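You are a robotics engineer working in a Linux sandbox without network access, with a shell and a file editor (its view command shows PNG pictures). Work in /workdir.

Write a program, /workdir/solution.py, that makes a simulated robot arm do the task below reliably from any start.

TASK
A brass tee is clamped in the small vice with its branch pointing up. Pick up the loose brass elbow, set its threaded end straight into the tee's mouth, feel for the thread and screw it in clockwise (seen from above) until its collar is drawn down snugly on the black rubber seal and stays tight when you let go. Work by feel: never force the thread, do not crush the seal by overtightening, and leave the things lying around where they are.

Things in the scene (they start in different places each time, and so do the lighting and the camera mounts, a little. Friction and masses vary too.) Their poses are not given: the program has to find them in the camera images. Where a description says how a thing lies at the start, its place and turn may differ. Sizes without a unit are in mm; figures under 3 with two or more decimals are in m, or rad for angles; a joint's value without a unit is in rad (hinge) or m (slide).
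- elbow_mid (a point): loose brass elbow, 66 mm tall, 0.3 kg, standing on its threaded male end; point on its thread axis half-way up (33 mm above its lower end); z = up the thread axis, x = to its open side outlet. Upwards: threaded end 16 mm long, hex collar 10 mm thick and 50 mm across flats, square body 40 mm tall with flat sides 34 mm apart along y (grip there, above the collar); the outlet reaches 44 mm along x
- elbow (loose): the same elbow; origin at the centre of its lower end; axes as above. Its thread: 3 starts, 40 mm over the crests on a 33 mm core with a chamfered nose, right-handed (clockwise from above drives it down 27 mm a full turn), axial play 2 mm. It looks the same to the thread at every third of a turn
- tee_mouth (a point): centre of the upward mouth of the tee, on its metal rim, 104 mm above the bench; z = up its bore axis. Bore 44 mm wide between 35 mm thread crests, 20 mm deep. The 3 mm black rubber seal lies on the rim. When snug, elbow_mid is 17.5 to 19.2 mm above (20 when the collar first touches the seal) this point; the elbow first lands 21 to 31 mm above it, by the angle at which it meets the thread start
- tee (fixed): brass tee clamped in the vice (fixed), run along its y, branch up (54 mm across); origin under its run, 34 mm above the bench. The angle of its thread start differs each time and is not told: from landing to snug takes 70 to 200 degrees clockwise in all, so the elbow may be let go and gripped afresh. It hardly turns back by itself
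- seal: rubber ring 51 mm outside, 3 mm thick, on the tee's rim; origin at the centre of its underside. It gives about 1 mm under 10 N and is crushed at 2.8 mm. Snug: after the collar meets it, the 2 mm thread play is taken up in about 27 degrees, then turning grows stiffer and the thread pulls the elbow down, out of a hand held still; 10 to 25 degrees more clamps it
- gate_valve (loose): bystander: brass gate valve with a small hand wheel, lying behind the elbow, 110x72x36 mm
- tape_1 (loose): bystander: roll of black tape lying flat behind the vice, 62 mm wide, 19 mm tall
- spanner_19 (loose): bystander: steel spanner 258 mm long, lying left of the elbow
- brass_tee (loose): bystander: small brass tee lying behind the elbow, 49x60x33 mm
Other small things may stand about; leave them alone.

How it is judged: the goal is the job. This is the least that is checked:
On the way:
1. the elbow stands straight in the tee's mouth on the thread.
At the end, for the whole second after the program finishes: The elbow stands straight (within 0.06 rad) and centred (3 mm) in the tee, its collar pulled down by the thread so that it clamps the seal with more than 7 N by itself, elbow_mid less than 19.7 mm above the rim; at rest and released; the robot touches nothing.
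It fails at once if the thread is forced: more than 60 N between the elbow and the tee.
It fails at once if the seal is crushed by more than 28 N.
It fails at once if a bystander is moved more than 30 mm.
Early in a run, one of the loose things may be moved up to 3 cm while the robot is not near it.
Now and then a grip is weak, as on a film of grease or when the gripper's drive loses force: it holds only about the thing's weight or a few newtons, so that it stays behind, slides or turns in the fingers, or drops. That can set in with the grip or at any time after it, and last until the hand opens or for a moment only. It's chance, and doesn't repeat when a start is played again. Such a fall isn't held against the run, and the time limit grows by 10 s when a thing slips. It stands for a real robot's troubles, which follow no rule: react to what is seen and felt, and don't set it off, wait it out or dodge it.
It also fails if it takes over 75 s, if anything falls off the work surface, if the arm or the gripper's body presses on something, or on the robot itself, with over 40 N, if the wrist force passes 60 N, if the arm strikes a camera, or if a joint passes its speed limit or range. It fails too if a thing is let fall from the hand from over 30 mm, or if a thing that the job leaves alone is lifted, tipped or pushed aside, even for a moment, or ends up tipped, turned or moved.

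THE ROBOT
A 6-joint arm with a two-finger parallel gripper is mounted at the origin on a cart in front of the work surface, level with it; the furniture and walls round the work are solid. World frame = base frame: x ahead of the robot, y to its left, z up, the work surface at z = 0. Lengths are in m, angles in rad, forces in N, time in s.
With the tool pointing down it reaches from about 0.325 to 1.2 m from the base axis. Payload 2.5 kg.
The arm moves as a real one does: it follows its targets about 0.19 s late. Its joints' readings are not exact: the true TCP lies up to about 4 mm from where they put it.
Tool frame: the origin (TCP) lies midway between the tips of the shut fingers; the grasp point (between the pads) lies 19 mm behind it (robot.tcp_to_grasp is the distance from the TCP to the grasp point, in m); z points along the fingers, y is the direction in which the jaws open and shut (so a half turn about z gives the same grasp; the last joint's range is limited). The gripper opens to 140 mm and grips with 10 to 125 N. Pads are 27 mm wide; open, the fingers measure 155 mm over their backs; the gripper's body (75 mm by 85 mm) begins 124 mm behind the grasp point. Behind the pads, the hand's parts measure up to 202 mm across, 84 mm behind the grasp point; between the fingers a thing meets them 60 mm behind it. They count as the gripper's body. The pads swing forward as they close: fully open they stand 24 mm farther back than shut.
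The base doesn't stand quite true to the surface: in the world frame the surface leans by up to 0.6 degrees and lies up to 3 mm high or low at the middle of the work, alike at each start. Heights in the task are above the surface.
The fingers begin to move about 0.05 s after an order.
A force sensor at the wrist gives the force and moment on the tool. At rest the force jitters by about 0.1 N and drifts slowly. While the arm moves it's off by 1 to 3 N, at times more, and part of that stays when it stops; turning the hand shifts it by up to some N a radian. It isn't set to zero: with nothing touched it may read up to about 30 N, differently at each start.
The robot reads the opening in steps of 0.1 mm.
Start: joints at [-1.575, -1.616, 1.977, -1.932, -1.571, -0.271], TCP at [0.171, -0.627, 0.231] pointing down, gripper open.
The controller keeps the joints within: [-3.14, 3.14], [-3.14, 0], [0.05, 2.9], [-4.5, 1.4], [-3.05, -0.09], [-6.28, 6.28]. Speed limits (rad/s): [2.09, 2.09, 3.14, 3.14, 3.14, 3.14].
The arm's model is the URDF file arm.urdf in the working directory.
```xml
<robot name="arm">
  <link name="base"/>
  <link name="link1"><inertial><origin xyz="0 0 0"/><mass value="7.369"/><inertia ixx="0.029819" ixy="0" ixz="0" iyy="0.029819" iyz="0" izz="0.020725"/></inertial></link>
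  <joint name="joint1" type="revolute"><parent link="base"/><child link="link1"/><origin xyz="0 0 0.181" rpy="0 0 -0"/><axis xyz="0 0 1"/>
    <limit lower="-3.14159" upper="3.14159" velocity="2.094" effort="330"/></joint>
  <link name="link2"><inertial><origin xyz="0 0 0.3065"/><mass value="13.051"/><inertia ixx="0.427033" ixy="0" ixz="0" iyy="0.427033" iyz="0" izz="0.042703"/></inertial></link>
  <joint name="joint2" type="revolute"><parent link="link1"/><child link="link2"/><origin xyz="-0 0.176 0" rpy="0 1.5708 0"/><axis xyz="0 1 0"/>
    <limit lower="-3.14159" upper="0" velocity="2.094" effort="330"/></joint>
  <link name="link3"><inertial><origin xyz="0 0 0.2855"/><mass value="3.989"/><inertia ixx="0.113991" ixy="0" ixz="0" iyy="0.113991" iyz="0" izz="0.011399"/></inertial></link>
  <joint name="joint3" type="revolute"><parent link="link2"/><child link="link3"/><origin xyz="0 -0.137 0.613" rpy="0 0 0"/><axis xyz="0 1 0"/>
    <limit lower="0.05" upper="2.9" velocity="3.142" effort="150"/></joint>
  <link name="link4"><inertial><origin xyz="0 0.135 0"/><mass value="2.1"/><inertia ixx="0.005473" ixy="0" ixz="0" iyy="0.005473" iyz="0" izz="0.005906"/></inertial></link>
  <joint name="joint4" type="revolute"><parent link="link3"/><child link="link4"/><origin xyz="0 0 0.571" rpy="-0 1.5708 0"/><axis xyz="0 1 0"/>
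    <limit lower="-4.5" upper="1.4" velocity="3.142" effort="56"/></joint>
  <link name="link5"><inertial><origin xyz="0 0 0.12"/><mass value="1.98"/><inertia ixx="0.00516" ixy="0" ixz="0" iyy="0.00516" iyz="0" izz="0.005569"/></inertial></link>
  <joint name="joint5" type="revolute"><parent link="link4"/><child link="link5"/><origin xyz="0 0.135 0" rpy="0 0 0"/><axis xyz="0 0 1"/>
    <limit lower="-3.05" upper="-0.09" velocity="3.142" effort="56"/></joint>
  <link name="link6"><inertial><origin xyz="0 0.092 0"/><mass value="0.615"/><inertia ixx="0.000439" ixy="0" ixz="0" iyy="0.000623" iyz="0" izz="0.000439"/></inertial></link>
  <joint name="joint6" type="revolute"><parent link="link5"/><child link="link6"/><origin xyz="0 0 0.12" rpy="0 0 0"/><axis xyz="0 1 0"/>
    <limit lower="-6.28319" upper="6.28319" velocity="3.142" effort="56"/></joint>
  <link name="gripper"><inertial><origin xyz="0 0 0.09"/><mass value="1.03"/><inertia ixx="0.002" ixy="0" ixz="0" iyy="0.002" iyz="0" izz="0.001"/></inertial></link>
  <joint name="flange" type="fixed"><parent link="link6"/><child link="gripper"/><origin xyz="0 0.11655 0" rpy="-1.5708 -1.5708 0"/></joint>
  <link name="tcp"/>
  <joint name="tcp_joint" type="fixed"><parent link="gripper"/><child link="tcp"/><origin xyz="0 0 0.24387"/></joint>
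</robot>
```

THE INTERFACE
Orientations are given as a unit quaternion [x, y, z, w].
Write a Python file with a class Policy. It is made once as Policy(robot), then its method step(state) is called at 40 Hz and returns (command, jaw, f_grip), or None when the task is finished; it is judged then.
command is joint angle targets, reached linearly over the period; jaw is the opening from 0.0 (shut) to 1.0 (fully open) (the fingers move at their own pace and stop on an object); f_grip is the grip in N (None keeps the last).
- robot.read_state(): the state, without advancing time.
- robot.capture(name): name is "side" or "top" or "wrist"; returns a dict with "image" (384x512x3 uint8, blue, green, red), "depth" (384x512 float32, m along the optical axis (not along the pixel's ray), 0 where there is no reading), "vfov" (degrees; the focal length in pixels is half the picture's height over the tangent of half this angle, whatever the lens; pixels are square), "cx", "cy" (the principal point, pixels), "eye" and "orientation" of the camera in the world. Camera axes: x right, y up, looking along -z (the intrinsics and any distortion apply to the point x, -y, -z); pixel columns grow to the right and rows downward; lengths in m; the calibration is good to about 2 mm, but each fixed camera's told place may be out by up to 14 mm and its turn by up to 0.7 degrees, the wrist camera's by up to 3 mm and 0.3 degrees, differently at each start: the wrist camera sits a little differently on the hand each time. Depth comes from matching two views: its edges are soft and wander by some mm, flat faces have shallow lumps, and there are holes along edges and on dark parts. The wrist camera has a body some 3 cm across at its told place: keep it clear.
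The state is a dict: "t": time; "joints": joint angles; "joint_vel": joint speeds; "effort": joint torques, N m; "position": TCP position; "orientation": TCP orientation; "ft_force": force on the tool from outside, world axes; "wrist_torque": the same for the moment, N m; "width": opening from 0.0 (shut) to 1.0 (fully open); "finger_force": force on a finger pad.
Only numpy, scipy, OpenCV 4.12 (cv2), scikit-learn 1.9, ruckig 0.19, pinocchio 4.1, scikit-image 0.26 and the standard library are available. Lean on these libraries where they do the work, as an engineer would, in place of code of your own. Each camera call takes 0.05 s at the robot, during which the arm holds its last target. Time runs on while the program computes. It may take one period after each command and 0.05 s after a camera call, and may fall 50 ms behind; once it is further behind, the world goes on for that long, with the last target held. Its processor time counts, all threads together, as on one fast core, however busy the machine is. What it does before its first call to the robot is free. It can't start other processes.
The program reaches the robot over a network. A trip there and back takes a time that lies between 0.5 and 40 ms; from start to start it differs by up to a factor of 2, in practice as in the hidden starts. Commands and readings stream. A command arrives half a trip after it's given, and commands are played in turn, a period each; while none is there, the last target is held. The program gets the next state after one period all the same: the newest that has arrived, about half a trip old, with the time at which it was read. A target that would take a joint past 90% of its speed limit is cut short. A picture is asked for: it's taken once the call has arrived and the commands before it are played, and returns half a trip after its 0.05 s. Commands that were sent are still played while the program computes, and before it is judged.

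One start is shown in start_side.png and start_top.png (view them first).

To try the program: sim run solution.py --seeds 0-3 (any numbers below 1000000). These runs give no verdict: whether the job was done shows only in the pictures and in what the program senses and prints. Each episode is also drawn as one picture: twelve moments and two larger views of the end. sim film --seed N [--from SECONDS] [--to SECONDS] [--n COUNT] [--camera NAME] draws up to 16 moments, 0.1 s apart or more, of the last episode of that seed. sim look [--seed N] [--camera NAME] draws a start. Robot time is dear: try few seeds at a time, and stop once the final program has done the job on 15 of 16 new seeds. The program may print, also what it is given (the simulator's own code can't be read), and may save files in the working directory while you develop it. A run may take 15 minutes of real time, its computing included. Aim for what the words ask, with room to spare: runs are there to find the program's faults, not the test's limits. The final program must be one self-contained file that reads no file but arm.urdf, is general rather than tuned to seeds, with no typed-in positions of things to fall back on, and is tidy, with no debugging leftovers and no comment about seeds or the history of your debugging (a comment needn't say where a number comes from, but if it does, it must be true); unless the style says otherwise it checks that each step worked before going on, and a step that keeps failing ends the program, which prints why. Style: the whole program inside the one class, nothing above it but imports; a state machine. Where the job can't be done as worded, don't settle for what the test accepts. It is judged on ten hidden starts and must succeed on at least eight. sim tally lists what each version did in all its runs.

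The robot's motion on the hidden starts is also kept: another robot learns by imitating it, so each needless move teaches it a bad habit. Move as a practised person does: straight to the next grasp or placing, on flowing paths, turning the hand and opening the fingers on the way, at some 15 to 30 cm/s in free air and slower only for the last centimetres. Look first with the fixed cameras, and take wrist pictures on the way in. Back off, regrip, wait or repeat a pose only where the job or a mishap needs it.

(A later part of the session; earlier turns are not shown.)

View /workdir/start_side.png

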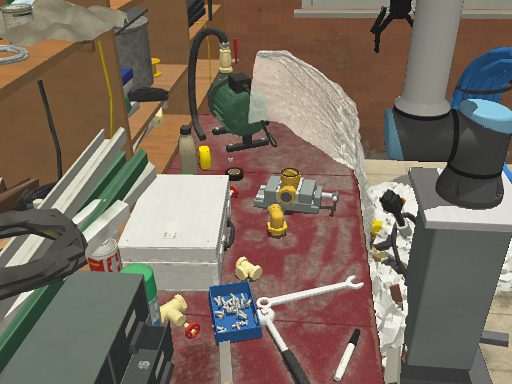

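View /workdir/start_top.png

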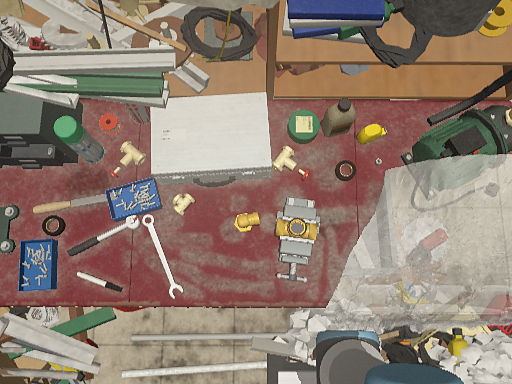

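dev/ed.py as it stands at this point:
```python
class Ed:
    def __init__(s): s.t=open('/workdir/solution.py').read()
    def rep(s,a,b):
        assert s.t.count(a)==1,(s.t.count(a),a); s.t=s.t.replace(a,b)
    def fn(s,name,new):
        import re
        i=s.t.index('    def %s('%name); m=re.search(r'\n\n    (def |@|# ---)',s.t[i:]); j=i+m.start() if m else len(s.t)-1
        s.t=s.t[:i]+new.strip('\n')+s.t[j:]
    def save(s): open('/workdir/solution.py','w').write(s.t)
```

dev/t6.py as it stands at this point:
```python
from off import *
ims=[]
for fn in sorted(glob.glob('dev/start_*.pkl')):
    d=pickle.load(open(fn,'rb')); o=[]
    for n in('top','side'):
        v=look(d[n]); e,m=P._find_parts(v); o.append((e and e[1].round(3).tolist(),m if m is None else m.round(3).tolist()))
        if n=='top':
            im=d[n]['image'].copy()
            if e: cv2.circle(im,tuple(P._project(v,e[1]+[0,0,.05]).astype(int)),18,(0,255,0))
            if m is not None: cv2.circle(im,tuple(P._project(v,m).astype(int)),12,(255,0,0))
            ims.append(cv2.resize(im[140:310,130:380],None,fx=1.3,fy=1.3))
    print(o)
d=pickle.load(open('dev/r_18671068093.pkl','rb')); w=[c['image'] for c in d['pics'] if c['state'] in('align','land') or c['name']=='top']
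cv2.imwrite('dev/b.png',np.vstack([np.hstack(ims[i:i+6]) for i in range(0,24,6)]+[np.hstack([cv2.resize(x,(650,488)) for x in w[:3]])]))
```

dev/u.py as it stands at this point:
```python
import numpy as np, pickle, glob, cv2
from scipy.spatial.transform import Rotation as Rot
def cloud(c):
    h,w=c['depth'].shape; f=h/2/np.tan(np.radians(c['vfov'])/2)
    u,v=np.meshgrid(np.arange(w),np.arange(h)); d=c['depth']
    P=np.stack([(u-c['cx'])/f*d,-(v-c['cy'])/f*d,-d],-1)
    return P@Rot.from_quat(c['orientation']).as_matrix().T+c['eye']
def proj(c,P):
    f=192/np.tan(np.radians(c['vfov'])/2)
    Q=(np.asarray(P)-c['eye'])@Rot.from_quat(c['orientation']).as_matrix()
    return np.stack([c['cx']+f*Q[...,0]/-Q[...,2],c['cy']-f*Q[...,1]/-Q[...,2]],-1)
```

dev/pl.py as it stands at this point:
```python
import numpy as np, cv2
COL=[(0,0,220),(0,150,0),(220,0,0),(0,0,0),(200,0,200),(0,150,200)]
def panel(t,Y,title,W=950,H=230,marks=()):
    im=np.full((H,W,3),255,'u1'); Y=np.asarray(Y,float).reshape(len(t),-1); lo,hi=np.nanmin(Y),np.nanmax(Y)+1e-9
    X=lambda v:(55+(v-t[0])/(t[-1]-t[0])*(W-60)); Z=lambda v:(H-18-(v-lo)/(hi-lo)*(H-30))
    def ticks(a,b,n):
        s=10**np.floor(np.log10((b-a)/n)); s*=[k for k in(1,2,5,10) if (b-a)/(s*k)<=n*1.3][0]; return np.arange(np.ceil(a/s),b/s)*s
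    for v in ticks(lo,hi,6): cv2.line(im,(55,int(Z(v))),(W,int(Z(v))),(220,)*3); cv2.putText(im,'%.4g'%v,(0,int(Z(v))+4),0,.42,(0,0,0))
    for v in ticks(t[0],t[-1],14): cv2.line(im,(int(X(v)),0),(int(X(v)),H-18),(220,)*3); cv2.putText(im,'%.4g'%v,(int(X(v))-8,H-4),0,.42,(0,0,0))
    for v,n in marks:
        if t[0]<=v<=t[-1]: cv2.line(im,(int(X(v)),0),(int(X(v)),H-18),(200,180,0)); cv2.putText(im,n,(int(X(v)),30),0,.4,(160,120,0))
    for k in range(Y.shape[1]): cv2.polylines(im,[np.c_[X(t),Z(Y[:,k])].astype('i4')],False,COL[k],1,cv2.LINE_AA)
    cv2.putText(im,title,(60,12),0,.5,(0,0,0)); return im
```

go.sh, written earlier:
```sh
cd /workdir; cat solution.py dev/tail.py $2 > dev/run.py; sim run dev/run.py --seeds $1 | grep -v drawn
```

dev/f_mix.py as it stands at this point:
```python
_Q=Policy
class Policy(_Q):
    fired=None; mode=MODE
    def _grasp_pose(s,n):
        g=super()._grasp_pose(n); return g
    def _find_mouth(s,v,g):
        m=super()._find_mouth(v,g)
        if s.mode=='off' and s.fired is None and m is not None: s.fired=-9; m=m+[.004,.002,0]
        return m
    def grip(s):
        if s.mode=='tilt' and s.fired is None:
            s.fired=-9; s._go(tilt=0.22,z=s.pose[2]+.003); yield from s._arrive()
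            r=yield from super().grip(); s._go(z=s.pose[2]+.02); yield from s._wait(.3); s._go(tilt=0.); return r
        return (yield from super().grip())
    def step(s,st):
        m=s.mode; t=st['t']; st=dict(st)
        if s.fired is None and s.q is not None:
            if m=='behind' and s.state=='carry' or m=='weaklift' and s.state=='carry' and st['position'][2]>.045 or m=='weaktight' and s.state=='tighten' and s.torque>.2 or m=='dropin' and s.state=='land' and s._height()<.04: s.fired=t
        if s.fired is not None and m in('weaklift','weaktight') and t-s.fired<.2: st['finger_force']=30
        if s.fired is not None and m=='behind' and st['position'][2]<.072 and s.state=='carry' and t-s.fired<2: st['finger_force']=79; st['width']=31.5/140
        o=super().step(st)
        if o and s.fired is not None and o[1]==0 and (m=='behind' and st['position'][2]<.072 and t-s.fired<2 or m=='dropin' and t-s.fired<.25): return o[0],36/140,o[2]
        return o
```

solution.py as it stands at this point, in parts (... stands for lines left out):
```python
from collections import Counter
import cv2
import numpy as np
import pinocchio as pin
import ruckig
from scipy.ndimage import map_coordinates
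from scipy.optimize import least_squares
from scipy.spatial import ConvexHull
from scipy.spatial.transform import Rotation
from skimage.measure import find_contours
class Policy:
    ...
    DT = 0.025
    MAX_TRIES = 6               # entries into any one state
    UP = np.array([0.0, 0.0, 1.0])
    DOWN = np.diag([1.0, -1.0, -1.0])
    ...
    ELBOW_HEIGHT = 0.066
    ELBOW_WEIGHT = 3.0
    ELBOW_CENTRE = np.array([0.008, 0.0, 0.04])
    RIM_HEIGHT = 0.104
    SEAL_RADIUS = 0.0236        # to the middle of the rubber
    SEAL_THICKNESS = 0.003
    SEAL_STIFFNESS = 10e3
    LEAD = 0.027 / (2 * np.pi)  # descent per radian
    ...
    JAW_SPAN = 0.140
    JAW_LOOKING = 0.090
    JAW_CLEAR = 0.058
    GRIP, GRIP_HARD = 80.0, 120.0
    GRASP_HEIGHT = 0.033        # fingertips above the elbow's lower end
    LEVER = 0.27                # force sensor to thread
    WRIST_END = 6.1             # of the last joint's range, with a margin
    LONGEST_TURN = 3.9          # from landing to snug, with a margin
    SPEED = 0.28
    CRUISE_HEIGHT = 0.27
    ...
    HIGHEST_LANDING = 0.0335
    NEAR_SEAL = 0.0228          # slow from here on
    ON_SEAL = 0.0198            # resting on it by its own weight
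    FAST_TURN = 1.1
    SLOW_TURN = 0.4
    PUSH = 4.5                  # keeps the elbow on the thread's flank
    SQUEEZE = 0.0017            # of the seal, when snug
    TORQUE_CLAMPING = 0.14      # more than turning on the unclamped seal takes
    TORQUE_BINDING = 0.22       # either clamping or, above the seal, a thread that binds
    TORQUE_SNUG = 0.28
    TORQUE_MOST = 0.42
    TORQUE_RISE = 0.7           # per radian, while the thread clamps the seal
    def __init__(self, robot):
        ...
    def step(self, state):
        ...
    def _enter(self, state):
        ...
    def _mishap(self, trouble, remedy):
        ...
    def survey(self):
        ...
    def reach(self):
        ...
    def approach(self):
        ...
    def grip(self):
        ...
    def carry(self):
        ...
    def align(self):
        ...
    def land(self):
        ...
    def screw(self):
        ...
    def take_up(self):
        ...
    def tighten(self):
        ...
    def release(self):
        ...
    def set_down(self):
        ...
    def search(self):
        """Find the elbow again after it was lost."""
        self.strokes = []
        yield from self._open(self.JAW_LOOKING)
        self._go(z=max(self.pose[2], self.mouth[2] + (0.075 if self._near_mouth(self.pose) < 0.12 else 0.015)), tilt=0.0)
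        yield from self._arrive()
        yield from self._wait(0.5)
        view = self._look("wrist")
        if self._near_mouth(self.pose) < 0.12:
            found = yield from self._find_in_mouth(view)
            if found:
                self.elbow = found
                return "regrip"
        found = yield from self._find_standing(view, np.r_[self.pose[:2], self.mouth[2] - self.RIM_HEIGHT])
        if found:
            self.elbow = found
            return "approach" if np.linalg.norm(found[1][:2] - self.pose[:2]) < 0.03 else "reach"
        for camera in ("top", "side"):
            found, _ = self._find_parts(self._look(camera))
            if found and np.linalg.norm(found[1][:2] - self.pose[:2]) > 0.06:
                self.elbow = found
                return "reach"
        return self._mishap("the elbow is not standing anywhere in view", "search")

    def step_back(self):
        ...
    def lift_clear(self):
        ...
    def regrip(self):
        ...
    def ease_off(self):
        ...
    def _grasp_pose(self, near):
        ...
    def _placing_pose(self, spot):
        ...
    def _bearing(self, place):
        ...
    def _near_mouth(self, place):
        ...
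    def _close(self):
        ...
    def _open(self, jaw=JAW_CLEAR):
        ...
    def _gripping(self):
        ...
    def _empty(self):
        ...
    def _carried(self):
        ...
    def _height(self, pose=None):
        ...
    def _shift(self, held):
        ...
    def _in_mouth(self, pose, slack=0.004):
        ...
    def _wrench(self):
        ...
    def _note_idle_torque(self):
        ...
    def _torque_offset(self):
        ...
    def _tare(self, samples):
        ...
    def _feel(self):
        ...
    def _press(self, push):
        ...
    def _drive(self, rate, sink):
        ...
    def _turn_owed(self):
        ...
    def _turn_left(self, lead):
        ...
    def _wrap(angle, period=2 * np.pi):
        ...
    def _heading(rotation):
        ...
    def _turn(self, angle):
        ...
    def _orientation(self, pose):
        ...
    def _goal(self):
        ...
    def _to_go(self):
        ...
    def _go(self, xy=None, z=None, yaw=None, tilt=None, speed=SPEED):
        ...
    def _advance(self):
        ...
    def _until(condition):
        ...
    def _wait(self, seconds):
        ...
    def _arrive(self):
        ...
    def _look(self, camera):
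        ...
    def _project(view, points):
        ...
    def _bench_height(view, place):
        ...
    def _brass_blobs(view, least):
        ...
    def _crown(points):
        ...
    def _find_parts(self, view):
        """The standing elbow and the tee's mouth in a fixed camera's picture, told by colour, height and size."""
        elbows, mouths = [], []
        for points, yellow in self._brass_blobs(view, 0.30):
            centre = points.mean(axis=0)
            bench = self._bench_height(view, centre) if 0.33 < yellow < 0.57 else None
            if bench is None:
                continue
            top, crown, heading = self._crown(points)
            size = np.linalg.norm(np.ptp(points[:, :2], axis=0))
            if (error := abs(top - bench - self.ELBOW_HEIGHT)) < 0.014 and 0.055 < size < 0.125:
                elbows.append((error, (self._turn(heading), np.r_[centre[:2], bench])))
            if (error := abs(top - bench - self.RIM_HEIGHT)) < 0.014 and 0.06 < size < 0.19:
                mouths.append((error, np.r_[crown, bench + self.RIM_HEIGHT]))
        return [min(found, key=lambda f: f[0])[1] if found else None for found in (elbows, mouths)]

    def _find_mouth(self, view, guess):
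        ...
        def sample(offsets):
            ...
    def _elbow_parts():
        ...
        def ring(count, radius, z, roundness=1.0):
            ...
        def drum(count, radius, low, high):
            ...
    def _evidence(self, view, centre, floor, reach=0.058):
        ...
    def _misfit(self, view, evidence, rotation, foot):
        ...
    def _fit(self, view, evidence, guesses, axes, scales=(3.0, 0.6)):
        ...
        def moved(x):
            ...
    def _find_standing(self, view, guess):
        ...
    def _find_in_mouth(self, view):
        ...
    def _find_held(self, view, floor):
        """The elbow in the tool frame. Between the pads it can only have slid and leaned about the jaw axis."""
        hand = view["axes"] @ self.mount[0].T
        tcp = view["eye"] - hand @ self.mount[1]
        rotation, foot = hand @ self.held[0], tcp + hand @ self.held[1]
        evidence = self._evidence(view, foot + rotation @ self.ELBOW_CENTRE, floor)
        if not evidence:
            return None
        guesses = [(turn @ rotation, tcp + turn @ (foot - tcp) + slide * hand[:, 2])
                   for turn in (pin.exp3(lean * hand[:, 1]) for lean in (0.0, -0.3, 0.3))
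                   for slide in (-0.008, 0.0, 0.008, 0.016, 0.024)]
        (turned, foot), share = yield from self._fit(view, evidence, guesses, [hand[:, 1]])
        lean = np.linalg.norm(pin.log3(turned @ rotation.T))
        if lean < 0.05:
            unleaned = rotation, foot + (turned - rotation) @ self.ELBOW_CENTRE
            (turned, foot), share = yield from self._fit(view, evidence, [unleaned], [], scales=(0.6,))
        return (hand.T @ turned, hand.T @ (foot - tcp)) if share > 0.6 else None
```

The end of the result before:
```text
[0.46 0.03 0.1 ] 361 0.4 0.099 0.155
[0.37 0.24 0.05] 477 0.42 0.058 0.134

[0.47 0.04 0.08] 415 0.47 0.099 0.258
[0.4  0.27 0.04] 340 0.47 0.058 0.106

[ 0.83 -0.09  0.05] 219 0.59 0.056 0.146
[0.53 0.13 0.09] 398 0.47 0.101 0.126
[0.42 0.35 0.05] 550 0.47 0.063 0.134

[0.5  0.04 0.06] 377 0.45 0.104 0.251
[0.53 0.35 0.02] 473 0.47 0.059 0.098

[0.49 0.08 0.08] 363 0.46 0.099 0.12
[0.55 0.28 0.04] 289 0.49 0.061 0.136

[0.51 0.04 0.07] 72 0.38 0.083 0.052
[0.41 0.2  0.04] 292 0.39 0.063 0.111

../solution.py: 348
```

```bash
cd /workdir/dev; python - <<'E'
from ed import Ed
e=Ed()
e.rep('''            size = np.linalg.norm(np.ptp(points[:, :2], axis=0))
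            if (error := abs(top - bench - self.ELBOW_HEIGHT)) < 0.014 and 0.055 < size < 0.125:
                elbows.append((error, (self._turn(heading), np.r_[centre[:2], bench])))
            if (error := abs(top - bench - self.RIM_HEIGHT)) < 0.014 and 0.06 < size < 0.19:
                mouths.append((error, np.r_[crown, bench + self.RIM_HEIGHT]))
''','''            size = np.linalg.norm(np.diff(np.percentile(points[:, :2], [5, 95], axis=0), axis=0))
            off_colour = 0.1 * abs(yellow - 0.44)
            if (error := abs(top - bench - self.ELBOW_HEIGHT)) < 0.014 and 0.04 < size < 0.11:
                elbows.append((error + off_colour, (self._turn(heading), np.r_[centre[:2], bench])))
            if (error := abs(top - bench - self.RIM_HEIGHT)) < 0.014 and 0.035 < size < 0.16:
                mouths.append((error + off_colour, np.r_[crown, bench + self.RIM_HEIGHT]))
''')
e.rep('''        self._go(z=max(self.pose[2], self.mouth[2] + (0.075 if self._near_mouth(self.pose) < 0.12 else 0.015)), tilt=0.0)
''','''        over_tee = self._near_mouth(self.pose) < 0.12
        self._go(z=max(self.pose[2], self.mouth[2] + (0.075 if over_tee else 0.015)), tilt=0.0)
''')
e.rep("        if self._near_mouth(self.pose) < 0.12:\n","        if over_tee:\n")
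e.save()
E
python t6.py | grep -c None;  python t6.py | grep None
sed -i "s/m=m+\[.004,.002,0\]/m=m+[.007,.004,0]/; s/    fired=None; mode=MODE/    fired=None; mode=MODE\n    if mode=='wrist': WRIST_END=2.2; LONGEST_TURN=0./" f_mix.py
n=26; for m in wrist off; do sed "s/MODE/'$m'/" f_mix.py > f_tmp.py; echo == $m; bash go.sh $n dev/f_tmp.py; n=$((n+1)); done; bash go.sh 30-35
```

```text
1
[([0.402, 0.18, -0.015], [0.502, -0.03, 0.091]), ([0.406, 0.199, -0.008], None)]
== wrist
seed 26: ran (22.01 s)
  peaks (forces smoothed over 0.04 s; joint_speed as a share of its limit): {'wrist_N': 9.07, 'joint_speed': 0.55}
  printed:
    landed 31.7 [ 1.8 -0.7 34.3] q6 1.03
    11.4 s, screw: the wrist can turn no further.
    touch 21.3 squeeze 1.71 after 14.2 deg T 0.24
    The elbow is snug at 0.24 N m; the camera sees its middle 19.5 mm above the rim.
    /workdir/dev/r_18890284147.pkl cpu [] 0.008 | reach@0.0 approach@3.8 grip@5.5 carry@5.8 align@7.9 land@8.9 screw@10.2 regrip@11.4 screw@16.9 take_up@17.2 tighten@18.2 release@19.4 None@20.7
1 run
== off
seed 27: ran (26.97 s)
  peaks (forces smoothed over 0.04 s; joint_speed as a share of its limit): {'wrist_N': 11.9, 'joint_speed': 0.39}
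  printed:
    10.5 s, land: the elbow did not land on the thread.
    landed 34.4 [ 0.3  2.3 34.4] q6 1.69
    12.5 s, land: the elbow did not land on the thread.
    landed 34.5 [ 0.4  2.6 34.4] q6 1.69
    landed 29.9 [ 0.1  2.3 34.5] q6 1.68
    touch 19.75 squeeze 1.71 after 13.6 deg T 0.27
    The elbow is snug at 0.26 N m; the camera sees its middle 18.6 mm above the rim.
    /workdir/dev/r_18953623048.pkl cpu [] 0.011 | reach@0.0 approach@4.2 grip@5.8 carry@6.1 align@8.5 land@9.7 lift_clear@10.5 align@11.2 land@11.7 lift_clear@12.5 step_back@13.2 align@14.3 land@16.5 screw@18.1 take_up@22.3 tighten@23.2 release@24.3 None@25.7
1 run
seed 30: ran (18.92 s)
  peaks (forces smoothed over 0.04 s; joint_speed as a share of its limit): {'wrist_N': 9.55, 'joint_speed': 0.41}
  printed:
    landed 30.9 [-1.9 -0.1 33.7] q6 0.32
    touch 21.7 squeeze 1.7 after 11.4 deg T 0.25
    The elbow is snug at 0.26 N m; the camera sees its middle 19.1 mm above the rim.
    /workdir/dev/r_19017506582.pkl cpu [0.31, 0.14, 0.07] 0.087 | reach@0.0 approach@4.1 grip@5.8 carry@6.1 align@8.4 land@9.5 screw@10.9 take_up@14.4 tighten@15.2 release@16.3 None@17.6
seed 31: ran (19.86 s)
  peaks (forces smoothed over 0.04 s; joint_speed as a share of its limit): {'wrist_N': 15.58, 'joint_speed': 0.37}
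  printed:
    landed 30.7 [-1.1  2.7 34.4] q6 1.51
    touch 20.64 squeeze 1.7 after 11.0 deg T 0.29
    The elbow is snug at 0.31 N m; the camera sees its middle 18.9 mm above the rim.
    /workdir/dev/r_19020001399.pkl cpu [0.25] 0.049 | reach@0.0 approach@4.2 grip@6.0 carry@6.2 align@8.6 land@9.9 screw@11.3 take_up@15.3 tighten@16.2 release@17.2 None@18.6
seed 32: ran (19.97 s)
  peaks (forces smoothed over 0.04 s; joint_speed as a share of its limit): {'wrist_N': 11.43, 'joint_speed': 0.44}
  printed:
    landed 27.9 [-2.9 -0.4 34. ] q6 -0.06
    touch 21.13 squeeze 1.7 after 12.4 deg T 0.27
    The elbow is snug at 0.27 N m; the camera sees its middle 19.7 mm above the rim.
    /workdir/dev/r_19020334700.pkl cpu [0.28, 0.07] 0.056 | reach@0.0 approach@4.0 grip@5.9 carry@6.2 align@8.7 land@10.3 screw@12.2 take_up@15.2 tighten@16.2 release@17.3 None@18.7
seed 33: ran (18.63 s, 0.06 s of it while the program computed)
  peaks (forces smoothed over 0.04 s; joint_speed as a share of its limit): {'wrist_N': 13.5, 'joint_speed': 0.35}
  printed:
    landed 31.0 [ 0.  -0.  34.2] q6 0.96
    touch 20.38 squeeze 1.7 after 8.9 deg T 0.27
    The elbow is snug at 0.26 N m; the camera sees its middle 18.8 mm above the rim.
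    /workdir/dev/r_19014214284.pkl cpu [0.28, 0.08] 0.079 | reach@0.0 approach@3.5 grip@5.1 carry@5.4 align@7.1 land@8.5 screw@9.9 take_up@14.1 tighten@15.1 release@16.0 None@17.3
seed 34: ran (20.47 s)
  peaks (forces smoothed over 0.04 s; joint_speed as a share of its limit): {'wrist_N': 10.2, 'joint_speed': 0.4}
  printed:
    landed 28.3 [ 0.2 -0.6 37. ] q6 1.59
    14.1 s, take_up: the grip gives way.
    touch 21.53 squeeze 1.71 after 10.9 deg T 0.34
    The elbow is snug at 0.34 N m; the camera sees its middle 19.3 mm above the rim.
    /workdir/dev/r_19067658145.pkl cpu [] 0.012 | reach@0.0 approach@4.0 grip@5.7 carry@6.0 align@8.1 land@9.0 screw@10.8 take_up@14.1 regrip@14.1 screw@15.9 take_up@16.4 tighten@16.8 release@17.8 None@19.2
seed 35: ran (20.12 s)
  peaks (forces smoothed over 0.04 s; joint_speed as a share of its limit): {'wrist_N': 8.65, 'joint_speed': 0.45}
  printed:
    landed 31.6 [ 0.3  0.2 33.9] q6 1.59
    touch 20.97 squeeze 1.7 after 13.1 deg T 0.27
    The elbow is snug at 0.27 N m; the camera sees its middle 19.1 mm above the rim.
    /workdir/dev/r_19062130322.pkl cpu [] 0.011 | reach@0.0 approach@4.2 grip@6.0 carry@6.3 align@9.0 land@10.3 screw@11.6 take_up@15.4 tighten@16.4 release@17.5 None@18.8
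6 run
Traceback (most recent call last):
  File "/workdir/dev/t6.py", line 13, in <module>
    d=pickle.load(open('dev/r_18671068093.pkl','rb')); w=[c['image'] for c in d['pics'] if c['state'] in('align','land') or c['name']=='top']
                  ~~~~^^^^^^^^^^^^^^^^^^^^^^^^^^^^^^
FileNotFoundError: [Errno 2] No such file or directory: 'dev/r_18671068093.pkl'
Traceback (most recent call last):
  File "/workdir/dev/t6.py", line 13, in <module>
    d=pickle.load(open('dev/r_18671068093.pkl','rb')); w=[c['image'] for c in d['pics'] if c['state'] in('align','land') or c['name']=='top']
                  ~~~~^^^^^^^^^^^^^^^^^^^^^^^^^^^^^^
FileNotFoundError: [Errno 2] No such file or directory: 'dev/r_18671068093.pkl'
```

```bash
cd /workdir/dev; python - <<'E'
from u import *; from pl import *
ims=[]
for fn in ('r_19017506582.pkl','r_19014214284.pkl'):
    L=pickle.load(open(fn,'rb'))['log']; marks=[(b['t'],str(b['state'])[:5]) for a,b in zip(L,L[1:]) if a['state']!=b['state']]
    g=lambda k:np.array([l[k] for l in L]); t=g('t'); P=g('position'); V=np.gradient(P,t,axis=0); M=Rot.from_quat(g('orientation')).as_matrix()
    pp=lambda Y,n:panel(t,Y,n,950,200,marks)
    ims.append(np.vstack([pp(np.linalg.norm(V,axis=1),'speed'),pp(P,'xyz'),pp(np.unwrap(np.arctan2(M[:,1,0],M[:,0,0])),'yaw'),pp(g('width'),'w')]))
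cv2.imwrite('a.png',np.hstack(ims))
E
sed -n 1,420p ../solution.py
```

View /workdir/dev/a.png

```text
from collections import Counter

import cv2
import numpy as np
import pinocchio as pin
import ruckig
from scipy.ndimage import map_coordinates
from scipy.optimize import least_squares
from scipy.spatial import ConvexHull
from scipy.spatial.transform import Rotation
from skimage.measure import find_contours


class Policy:
    """Screws the loose elbow into the tee.

    A state machine: each state is a generator that yields once per control period and
    returns the name of the next state, or None to end. A run without mishap goes

        survey, reach, approach, grip, carry, align, land, screw, take_up, tighten, release

    and set_down, search, step_back, lift_clear, regrip and ease_off deal with what goes wrong.

    The hand's pose is [x, y, z, yaw, tilt about the jaw axis]. The elbow's pose is
    (rotation, centre of its lower end): `elbow` in the world, `held` in the tool frame.
    Units are m, rad, N and s.
    """

    DT = 0.025
    MAX_TRIES = 6               # entries into any one state
    UP = np.array([0.0, 0.0, 1.0])
    DOWN = np.diag([1.0, -1.0, -1.0])

    # The parts
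    ELBOW_HEIGHT = 0.066
    ELBOW_WEIGHT = 3.0
    ELBOW_CENTRE = np.array([0.008, 0.0, 0.04])
    RIM_HEIGHT = 0.104
    SEAL_RADIUS = 0.0236        # to the middle of the rubber
    SEAL_THICKNESS = 0.003
    SEAL_STIFFNESS = 10e3
    LEAD = 0.027 / (2 * np.pi)  # descent per radian

    # The hand
    JAW_SPAN = 0.140
    JAW_LOOKING = 0.090
    JAW_CLEAR = 0.058
    GRIP, GRIP_HARD = 80.0, 120.0
    GRASP_HEIGHT = 0.033        # fingertips above the elbow's lower end
    LEVER = 0.27                # force sensor to thread
    WRIST_END = 6.1             # of the last joint's range, with a margin
    LONGEST_TURN = 3.9          # from landing to snug, with a margin
    SPEED = 0.28
    CRUISE_HEIGHT = 0.27

    # Screwing; heights are those of the elbow's middle above the rim
    HIGHEST_LANDING = 0.0335
    NEAR_SEAL = 0.0228          # slow from here on
    ON_SEAL = 0.0198            # resting on it by its own weight
    FAST_TURN = 1.1
    SLOW_TURN = 0.4
    PUSH = 4.5                  # keeps the elbow on the thread's flank
    SQUEEZE = 0.0017            # of the seal, when snug
    TORQUE_CLAMPING = 0.14      # more than turning on the unclamped seal takes
    TORQUE_BINDING = 0.22       # either clamping or, above the seal, a thread that binds
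    TORQUE_SNUG = 0.28
    TORQUE_MOST = 0.42
    TORQUE_RISE = 0.7           # per radian, while the thread clamps the seal

    def __init__(self, robot):
        cv2.setNumThreads(1)
        self.robot = robot
        self.model = pin.buildModelFromUrdf("arm.urdf")
        self.data = self.model.createData()
        self.tcp = self.model.getFrameId("tcp")
        self.parts = self._elbow_parts()
        self.faces = [np.unique(ConvexHull(p).equations.round(6), axis=0) for p in self.parts]
        self.strokes = []
        self.jaw = self.JAW_SPAN
        self.q = self.mount = self.elbow = self.held = self.mouth = self.touch = None
        self.slipped = self.holding = False
        self.idle_torques = {}
        self.bias, self.side, self.runout = np.zeros(6), np.zeros(3), np.zeros(3)
        self.push = self.torque = self.final_torque = 0.0
        self.trouble = ""
        self.tries = Counter()
        self.state = "survey"
        self.activity = self.survey()

    def step(self, state):
        self.now = state
        self.position = np.array(state["position"])
        self.rotation = Rotation.from_quat(state["orientation"]).as_matrix()
        self.width = state["width"] * self.JAW_SPAN
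        if self.q is None:
            self.q = np.array(state["joints"])
            self.pose = np.r_[self.position, self._heading(self.rotation), 0.0]
        if self.holding and not self._gripping():
            self.slipped = True
        if self.width > 0.05 or self.state == "align":
            self._note_idle_torque()
        while self.state:
            try:
                next(self.activity)
            except StopIteration as ended:
                self._enter(ended.value)
            else:
                self._advance()
                return self.q.copy(), self.jaw / self.JAW_SPAN, self.GRIP_HARD if self.slipped else self.GRIP
        return None

    def _enter(self, state):
        self.tries[state] += 1
        if self.tries[state] > self.MAX_TRIES:
            print(f"Giving up, '{state}' keeps failing: {self.trouble}.")
            state = None
        self.state = state
        self.activity = state and getattr(self, state)()

    def _mishap(self, trouble, remedy):
        self.trouble = trouble
        print(f"{self.now['t']:.1f} s, {self.state}: {trouble}.")
        return remedy

    # ------------------------------------------------------------------ states: the job

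    def survey(self):
        """Find both parts roughly with the fixed cameras."""
        if self.mount is None:
            view = self._look("wrist")
            self.mount = self.rotation.T @ view["axes"], self.rotation.T @ (view["eye"] - self.position)
        for camera in ("top", "side"):
            elbow, mouth = self._find_parts(self._look(camera))
            self.elbow = self.elbow or elbow
            self.mouth = mouth if self.mouth is None else self.mouth
            if self.elbow and self.mouth is not None:
                return "reach"
            yield
        return self._mishap("the elbow or the tee is not to be seen", "survey")

    def reach(self):
        """Travel to above the elbow, turning and narrowing the hand on the way."""
        grasp = self._grasp_pose(self._bearing(self.elbow[1]) + 0.2)
        distance = np.linalg.norm(grasp[:2] - self.pose[:2])
        if distance > 0.45:
            self._go(z=self.CRUISE_HEIGHT)
        self._go(xy=grasp[:2], yaw=grasp[3], tilt=0.0)
        yield from self._until(lambda: self._to_go() < 0.45)
        self.jaw = self.JAW_LOOKING
        yield from self._until(lambda: self._to_go() < 0.20)
        self._go(z=grasp[2] + 0.085, speed=0.2)
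        yield from self._until(lambda: self._to_go() < 0.02)
        return "approach"

    def approach(self):
        """Correct the grasp from a wrist picture and come down round the elbow's flats."""
        found = yield from self._find_standing(self._look("wrist"), self.elbow[1])
        if not found:
            return self._mishap("the elbow is not standing where it was seen", "search")
        self.elbow = found
        grasp = self._grasp_pose(self._goal()[3])
        self._go(xy=grasp[:2], yaw=grasp[3], tilt=0.0)
        yield from self._until(lambda: self._to_go() < 0.012 and abs(grasp[3] - self.pose[3]) < 0.25)
        self.jaw = self.JAW_CLEAR
        self._go(z=grasp[2], speed=0.13)
        yield from self._arrive()
        return "grip"

    def grip(self):
        yield from self._close()
        if self._gripping():
            return "carry"
        yield from self._open()
        if self.tries["grip"] % 2:
            return self._mishap("the grip did not take", "grip")
        self._go(z=self.pose[2] + 0.085)
        yield from self._arrive()
        return self._mishap("the grip did not take again", "search")

    def carry(self):
        """Lift the elbow and carry it to the tee, the camera leading, slowing down for an unblurred picture."""
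        floor = self.pose[2]
        self._go(z=self.mouth[2] + self.GRASP_HEIGHT + 0.032)
        yield from self._until(lambda: self.pose[2] > floor + 0.055 or self.slipped)
        if self.slipped:
            return self._mishap("the grip gives way", "set_down")
        bearing = self.pose[3] + self._wrap(self._bearing(self.pose) - self.pose[3])
        ahead = self._turn(bearing)[:2, 0]
        swing = np.arctan2(self.mouth[1], self.mouth[0]) - np.arctan2(self.pose[1], self.pose[0])
        unwound = self.pose[3] + self.q[5] + swing + self.LONGEST_TURN - self.WRIST_END
        yaw = np.clip(self.pose[3], max(bearing - 0.5, unwound), bearing + 0.9)
        self._go(xy=self.mouth[:2] - 0.07 * ahead, yaw=yaw)
        yield from self._until(lambda: self._to_go() < 0.006 or self._empty())
        self._go(xy=self.mouth[:2] - 0.04 * ahead, speed=0.05)
        yield from self._until(lambda: self._to_go() < 0.016 or self._empty())
        return self._mishap("the elbow slipped out of the hand", "search") if self._empty() else "align"

    def align(self):
        """See the mouth and the held elbow in one picture, and bring the elbow upright just above it."""
        view = self._look("wrist")
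        if self._near_mouth(self.position) > 0.025:
            mouth = self._find_mouth(view, self.mouth)
            if mouth is None:
                return self._mishap("the seal is not to be seen", "step_back")
            self.mouth = mouth
            yield
        held = yield from self._find_held(view, self.mouth[2] + 0.005)
        if not held:
            return self._mishap("the elbow is not to be seen in the hand", "search" if self._empty() else "step_back")
        self.slipped |= self._shift(held) > 0.004
        self.held = held
        goal = self._placing_pose(self.mouth + 0.005 * self.UP)
        self._go(xy=goal[:2], tilt=goal[4], speed=0.08)
        yield from self._until(lambda: self._to_go() < 0.02)
        self._go(z=goal[2], speed=0.06)
        yield from self._until(lambda: abs(self.pose[2] - goal[2]) < 0.0003 and self._to_go() < 0.0003)
        return "land"

    def land(self):
        """Lower the elbow until the thread carries it, and see that it stands straight in the mouth."""
        self._tare([self._wrench()])
        samples = []
        while (self._height() > 0.0368 or len(samples) < 6) and self.push < 6.0:
            self.pose[2] -= 0.0065 * self.DT
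            yield
            self._feel()
            samples.append(self._wrench())
        if self.push < 6.0:
            self._tare(samples[-8:])
        while self.push < 2.0 and self._height() > 0.017 and not self._empty():
            yield from self._drive(0.0, 0.0065)
        self.pose[2] = self.position[2] + 0.0002
        if self._empty():
            return self._mishap("the elbow slipped out of the hand", "search")
        yield
        held = yield from self._find_held(self._look("wrist"), self.mouth[2] + 0.005)
        if held and self._shift(held) > 0.003:
            self.held, self.slipped = held, True
        if not self._in_mouth(self._carried()):
            return self._mishap("the elbow did not land on the thread", "lift_clear")
        if abs(self.pose[4]) > 0.1 or self.held[1][2] > self.GRASP_HEIGHT + 0.016:
            return self._mishap("the elbow has slipped too far to be turned", "regrip")
        return "screw"

    def screw(self):
        """Turn the elbow down the thread under a light push until its collar is felt on the seal.

        A grip that has slipped is renewed only at the seal: higher up, the elbow would run down when let go.
        """
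        rate = 0.0
        lowest = min(self.ON_SEAL - 0.0017, self._height() - 0.0012)
        while True:
            room = (self._height() - self.NEAR_SEAL) / self.LEAD - self._turn_owed()
            rate = min(rate + 2.5 * self.DT, np.clip(self.SLOW_TURN + 4 * room, self.SLOW_TURN, self.FAST_TURN))
            yield from self._drive(rate, rate * self.LEAD + self._press(self.PUSH))
            height = self._height()
            if height > self.NEAR_SEAL - 0.0012 and self.torque < 0.08 and np.linalg.norm(self.side) < 3.0:
                self._note_idle_torque()
            if self.q[5] > self.WRIST_END:
                return self._mishap("the wrist can turn no further", "regrip")
            if height < lowest or (self.slipped and height < self.ON_SEAL) or self._empty():
                return self._mishap("the elbow slides in the fingers", "regrip")
            if self.torque > self.TORQUE_BINDING:
                return "tighten" if height < self.NEAR_SEAL else self._mishap("the thread binds", "ease_off")
            if height < self.NEAR_SEAL and self.push > self.PUSH + 2.5 and rate >= self.SLOW_TURN:
                return "take_up"

    def take_up(self):
        """Turn through the thread's play at one height until the thread pulls the elbow down.

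        Until then the seal alone bears the push, so height plus push over stiffness stays at the
        height where the collar met the seal. When that sum falls, the thread is pulling.
        """
        self.pose[2] = self.position[2] - 0.0001
        start, settling, sums, pushes = self.pose[3], 7, [], []
        while True:
            yield from self._drive(self.SLOW_TURN, 0.0)
            if self.slipped or self.q[5] > self.WRIST_END:
                return self._mishap("the grip gives way" if self.slipped else "the wrist can turn no further", "regrip")
            sums.append(self._height() + self.push / self.SEAL_STIFFNESS)
            pushes.append(self.push)
            if self.torque > self.TORQUE_BINDING:
                return "tighten"
            if len(sums) < 2 * settling:
                continue
            if np.median(pushes[settling:2 * settling]) < 1.5 or start - self.pose[3] > 0.8:
                return self._mishap("the collar does not rest on the seal", "screw")
            level = np.percentile(sums[settling:], 65)
            if sums[-1] < level - 0.00038:
                self.touch = level
                return "tighten"

    def tighten(self):
        """Follow the thread down until the seal is squeezed enough, with the torque as a second opinion."""
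        start, lead = self.pose[3], 0.8 * self.LEAD  # fingers and thread give a little under the load
        if self.touch:
            self.pose[2] -= lead * self._turn_owed()
        while (left := self._turn_left(lead) - self._turn_owed()) > 0:
            rate = np.clip(4 * left, 0.1, self.SLOW_TURN)
            yield from self._drive(rate, rate * lead + self._press(2.0))
            if self.slipped or start - self.pose[3] > 0.45:
                return self._mishap("the grip gives way", "regrip")
        samples = []
        for _ in range(10):
            yield from self._drive(0.0, 0.0)
            samples.append(self.now["wrist_torque"][2])
        self.final_torque = np.median(samples[4:])
        return "release"

    def release(self):
        """Let go and withdraw. The torque that vanishes on opening shows, free of offset, how tight the elbow is."""
        self.elbow = self._carried()
        yield from self._open()
        yield
        torque = self.final_torque - self.now["wrist_torque"][2]
        if torque < (self.TORQUE_CLAMPING if self.touch else self.TORQUE_BINDING):
            return self._mishap(f"the elbow took only {torque:.2f} N m", "regrip")
        self._go(z=self.pose[2] + 0.07, speed=0.2)
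        yield from self._arrive()
        found = yield from self._find_in_mouth(self._look("wrist"))
        if found and self._height(found) > self.ON_SEAL + 0.0012:
            return self._mishap("the collar stands above the seal", "regrip")
        seen = f"its middle {1000 * self._height(found):.1f} mm above the rim" if found else "too little of it to tell"
        print(f"The elbow is snug at {torque:.2f} N m; the camera sees {seen}.")
        return None

    # ------------------------------------------------------------------ states: remedies

    def set_down(self):
        """Put the elbow back on the bench before it falls, and open the hand for a fresh grip."""
        self.strokes = []
        spot = self.elbow[1]
        yield from self._wait(0.2)
        held = yield from self._find_held(self._look("wrist"), spot[2] + 0.012)
        if not held or self._empty():
            return "search"
        self.held = held
        goal = self._placing_pose(spot + 0.001 * self.UP)
        self._go(xy=goal[:2], z=min(goal[2], self.pose[2] + 0.01), tilt=goal[4], speed=0.1)
        yield from self._arrive()
        yield from self._open()
        return "approach"

    def search(self):
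        """Find the elbow again after it was lost."""
        self.strokes = []
        yield from self._open(self.JAW_LOOKING)
        over_tee = self._near_mouth(self.pose) < 0.12
        self._go(z=max(self.pose[2], self.mouth[2] + (0.075 if over_tee else 0.015)), tilt=0.0)
        yield from self._arrive()
        yield from self._wait(0.5)
        view = self._look("wrist")
        if over_tee:
            found = yield from self._find_in_mouth(view)
            if found:
                self.elbow = found
                return "regrip"
        found = yield from self._find_standing(view, np.r_[self.pose[:2], self.mouth[2] - self.RIM_HEIGHT])
        if found:
            self.elbow = found
            return "approach" if np.linalg.norm(found[1][:2] - self.pose[:2]) < 0.03 else "reach"
        for camera in ("top", "side"):
            found, _ = self._find_parts(self._look(camera))
            if found and np.linalg.norm(found[1][:2] - self.pose[:2]) > 0.06:
                self.elbow = found
                return "reach"
        return self._mishap("the elbow is not standing anywhere in view", "search")

    def step_back(self):
        """Hold the elbow beside the tee, where the camera has a clear view of both."""
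        if self._empty():
            return "search"
        distance = (0.065, 0.09, 0.115)[self.tries["step_back"] % 3]
        self._go(z=self.mouth[2] + self.GRASP_HEIGHT + 0.05)
        self._go(xy=self.mouth[:2] - distance * self._turn(self._goal()[3])[:2, 0])
        yield from self._arrive()
        return "align"

    def lift_clear(self):
        """Lift the elbow off the mouth for another try; if that missed too, look at the mouth afresh."""
        self._go(z=self.pose[2] + max(0.048 - self._height(), 0.01), speed=0.08)
        yield from self._arrive()
        return "align" if self.tries["lift_clear"] % 2 else "step_back"

    def regrip(self):
        """Let go of the elbow in the tee and grip it afresh, with the wrist unwound if need be."""
        if self.holding:
            self.elbow = self._carried()
        may_run = self._height(self.elbow) > self.ON_SEAL + 0.0015 and self.holding
        yield from self._open()
        if may_run:
            self._go(z=self.pose[2] + 0.05)
            yield from self._arrive()
        yield from self._wait(1.0 if may_run else 0.25)
        found = yield from self._find_in_mouth(self._look("wrist"))
        if not found and (may_run or self.tries["regrip"] > 2):
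            return self._mishap("the elbow is not to be seen in the tee", "search")
        self.elbow = found or self.elbow
        grasp = self._grasp_pose(self.pose[3])
        to_turn = (self._height(self.elbow) - 0.015) / self.LEAD
        if self.q[5] + self.pose[3] - grasp[3] + to_turn > self.WRIST_END:
            grasp[3] += np.pi
        if abs(grasp[3] - self.pose[3]) > 0.6 or self._near_mouth(self.pose) > 0.025:
            self._go(z=max(self.pose[2], grasp[2] + 0.045))
            yield from self._until(lambda: self.pose[2] > grasp[2] + 0.04)
        self._go(xy=grasp[:2], yaw=grasp[3], tilt=0.0)
        yield from self._until(lambda: self._to_go() < 0.008 and abs(grasp[3] - self.pose[3]) < 0.2)
        self._go(z=grasp[2], speed=0.1)
        yield from self._arrive()
        samples = []
        for _ in range(8):
            yield
            samples.append(self._wrench() - np.r_[self.ELBOW_WEIGHT * self.UP, 0, 0, 0])
        self._tare(samples)
        yield from self._close()
        for _ in range(16):
            yield from self._drive(0.0, self._press(self.PUSH))
        return self._mishap("the grip did not take", "regrip") if self.slipped else "screw"

    def ease_off(self):
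```

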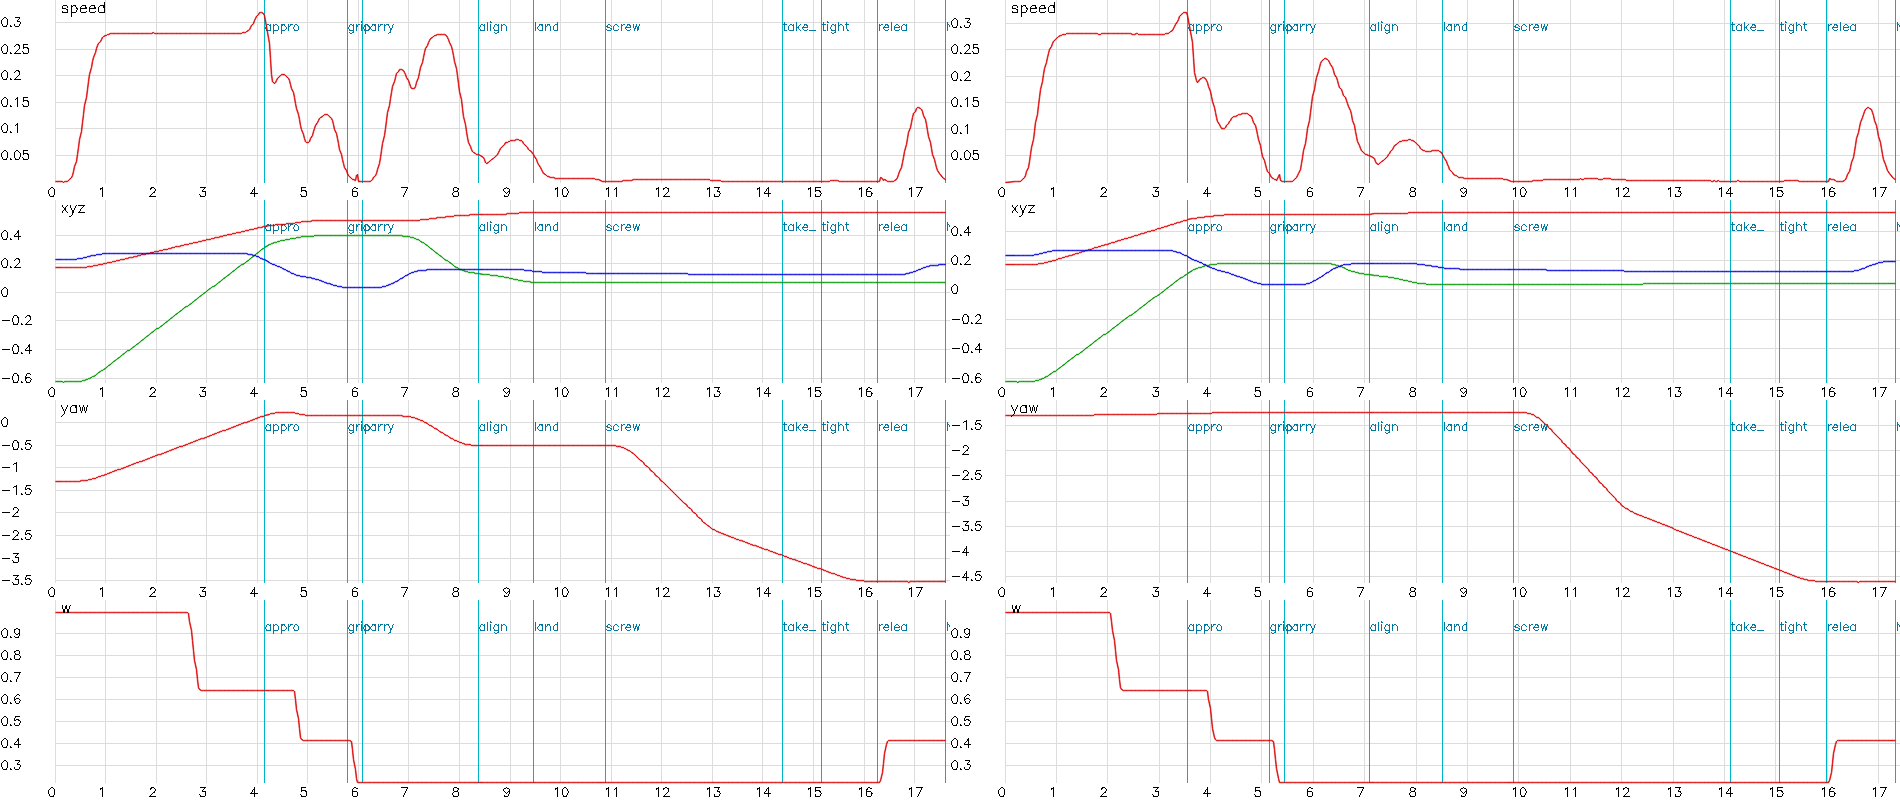

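```bash
cd /workdir/dev; python - <<'E'
from ed import Ed
e=Ed()
e.rep("self.slipped |= self._shift(held) > 0.004","self.slipped |= self._has_moved(held)")
e.rep("if held and self._shift(held) > 0.003:","if held and self._has_moved(held):")
e.fn("_shift",'''
    def _has_moved(self, held):
        """Whether a newly seen pose in the hand shows that the elbow slid down or leaned."""
        return abs(held[1][2] - self.held[1][2]) > 0.003 or np.linalg.norm(held[0] - self.held[0]) > 0.05
''')
e.rep("if lean < 0.05:","if lean < 0.065:  # within the fit's own scatter")
e.rep("self._until(lambda: self._to_go() < 0.02)\n        return \"approach\"","self._until(lambda: self._to_go() < 0.01)\n        return \"approach\"")
e.rep('''            if self.slipped or self.q[5] > self.WRIST_END:
                return self._mishap("the grip gives way" if self.slipped else "the wrist can turn no further", "regrip")
''','''            if self.slipped:
                return self._mishap("the grip has slipped", "regrip")
            if self.q[5] > self.WRIST_END:
                return self._mishap("the wrist can turn no further", "regrip")
''')
e.rep('''            if self.slipped or start - self.pose[3] > 0.45:
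                return self._mishap("the grip gives way", "regrip")''','''            if self.slipped or start - self.pose[3] > 0.45:
                return self._mishap("the grip has slipped", "regrip")''')
e.rep('''"the elbow slides in the fingers"''','''"the grip has slipped"''')
e.rep('''    def grip(self):
''','''    def grip(self):
        """Close on the flats, and check the opening and the finger force."""
''')
e.save()
E
cd ..; sim run solution.py --seeds 1000-1007
```

```text
seed 1000: ran (18.74 s)
  peaks (forces smoothed over 0.04 s; joint_speed as a share of its limit): {'wrist_N': 11.3, 'joint_speed': 0.38}
  printed:
    The elbow is snug at 0.24 N m; the camera sees its middle 19.3 mm above the rim.
seed 1001: ran (21.79 s)
  peaks (forces smoothed over 0.04 s; joint_speed as a share of its limit): {'wrist_N': 11.42, 'joint_speed': 0.42}
  printed:
    6.7 s, carry: the grip gives way.
    The elbow is snug at 0.32 N m; the camera sees its middle 19.1 mm above the rim.
seed 1002: ran (18.79 s)
  peaks (forces smoothed over 0.04 s; joint_speed as a share of its limit): {'wrist_N': 8.84, 'joint_speed': 0.39}
  printed:
    The elbow is snug at 0.24 N m; the camera sees its middle 19.1 mm above the rim.
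seed 1003: ran (19.9 s)
  peaks (forces smoothed over 0.04 s; joint_speed as a share of its limit): {'wrist_N': 8.77, 'joint_speed': 0.42}
  printed:
    The elbow is snug at 0.27 N m; the camera sees its middle 19.4 mm above the rim.
seed 1004: ran (19.72 s)
  peaks (forces smoothed over 0.04 s; joint_speed as a share of its limit): {'wrist_N': 15.6, 'joint_speed': 0.42}
  printed:
    13.5 s, take_up: the collar does not rest on the seal.
    The elbow is snug at 0.27 N m; the camera sees its middle 18.4 mm above the rim.
seed 1005: ran (19.07 s)
  peaks (forces smoothed over 0.04 s; joint_speed as a share of its limit): {'wrist_N': 10.98, 'joint_speed': 0.39}
  printed:
    The elbow is snug at 0.30 N m; the camera sees its middle 18.7 mm above the rim.
seed 1006: ran (20.17 s)
  peaks (forces smoothed over 0.04 s; joint_speed as a share of its limit): {'wrist_N': 9.38, 'joint_speed': 0.46}
  printed:
    The elbow is snug at 0.29 N m; the camera sees its middle 19.1 mm above the rim.
seed 1007: ran (18.93 s)
  peaks (forces smoothed over 0.04 s; joint_speed as a share of its limit): {'wrist_N': 11.04, 'joint_speed': 0.48}
  printed:
    The elbow is snug at 0.33 N m; the camera sees its middle 19.5 mm above the rim.
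seed 1000 drawn, picture: /workdir/pics/film_87_1000.png
seed 1001 drawn, picture: /workdir/pics/film_87_1001.png
seed 1002 drawn, picture: /workdir/pics/film_87_1002.png
seed 1003 drawn, picture: /workdir/pics/film_87_1003.png
seed 1004 drawn, picture: /workdir/pics/film_87_1004.png
seed 1005 drawn, picture: /workdir/pics/film_87_1005.png
seed 1006 drawn, picture: /workdir/pics/film_87_1006.png
seed 1007 drawn, picture: /workdir/pics/film_87_1007.png
8 run
```

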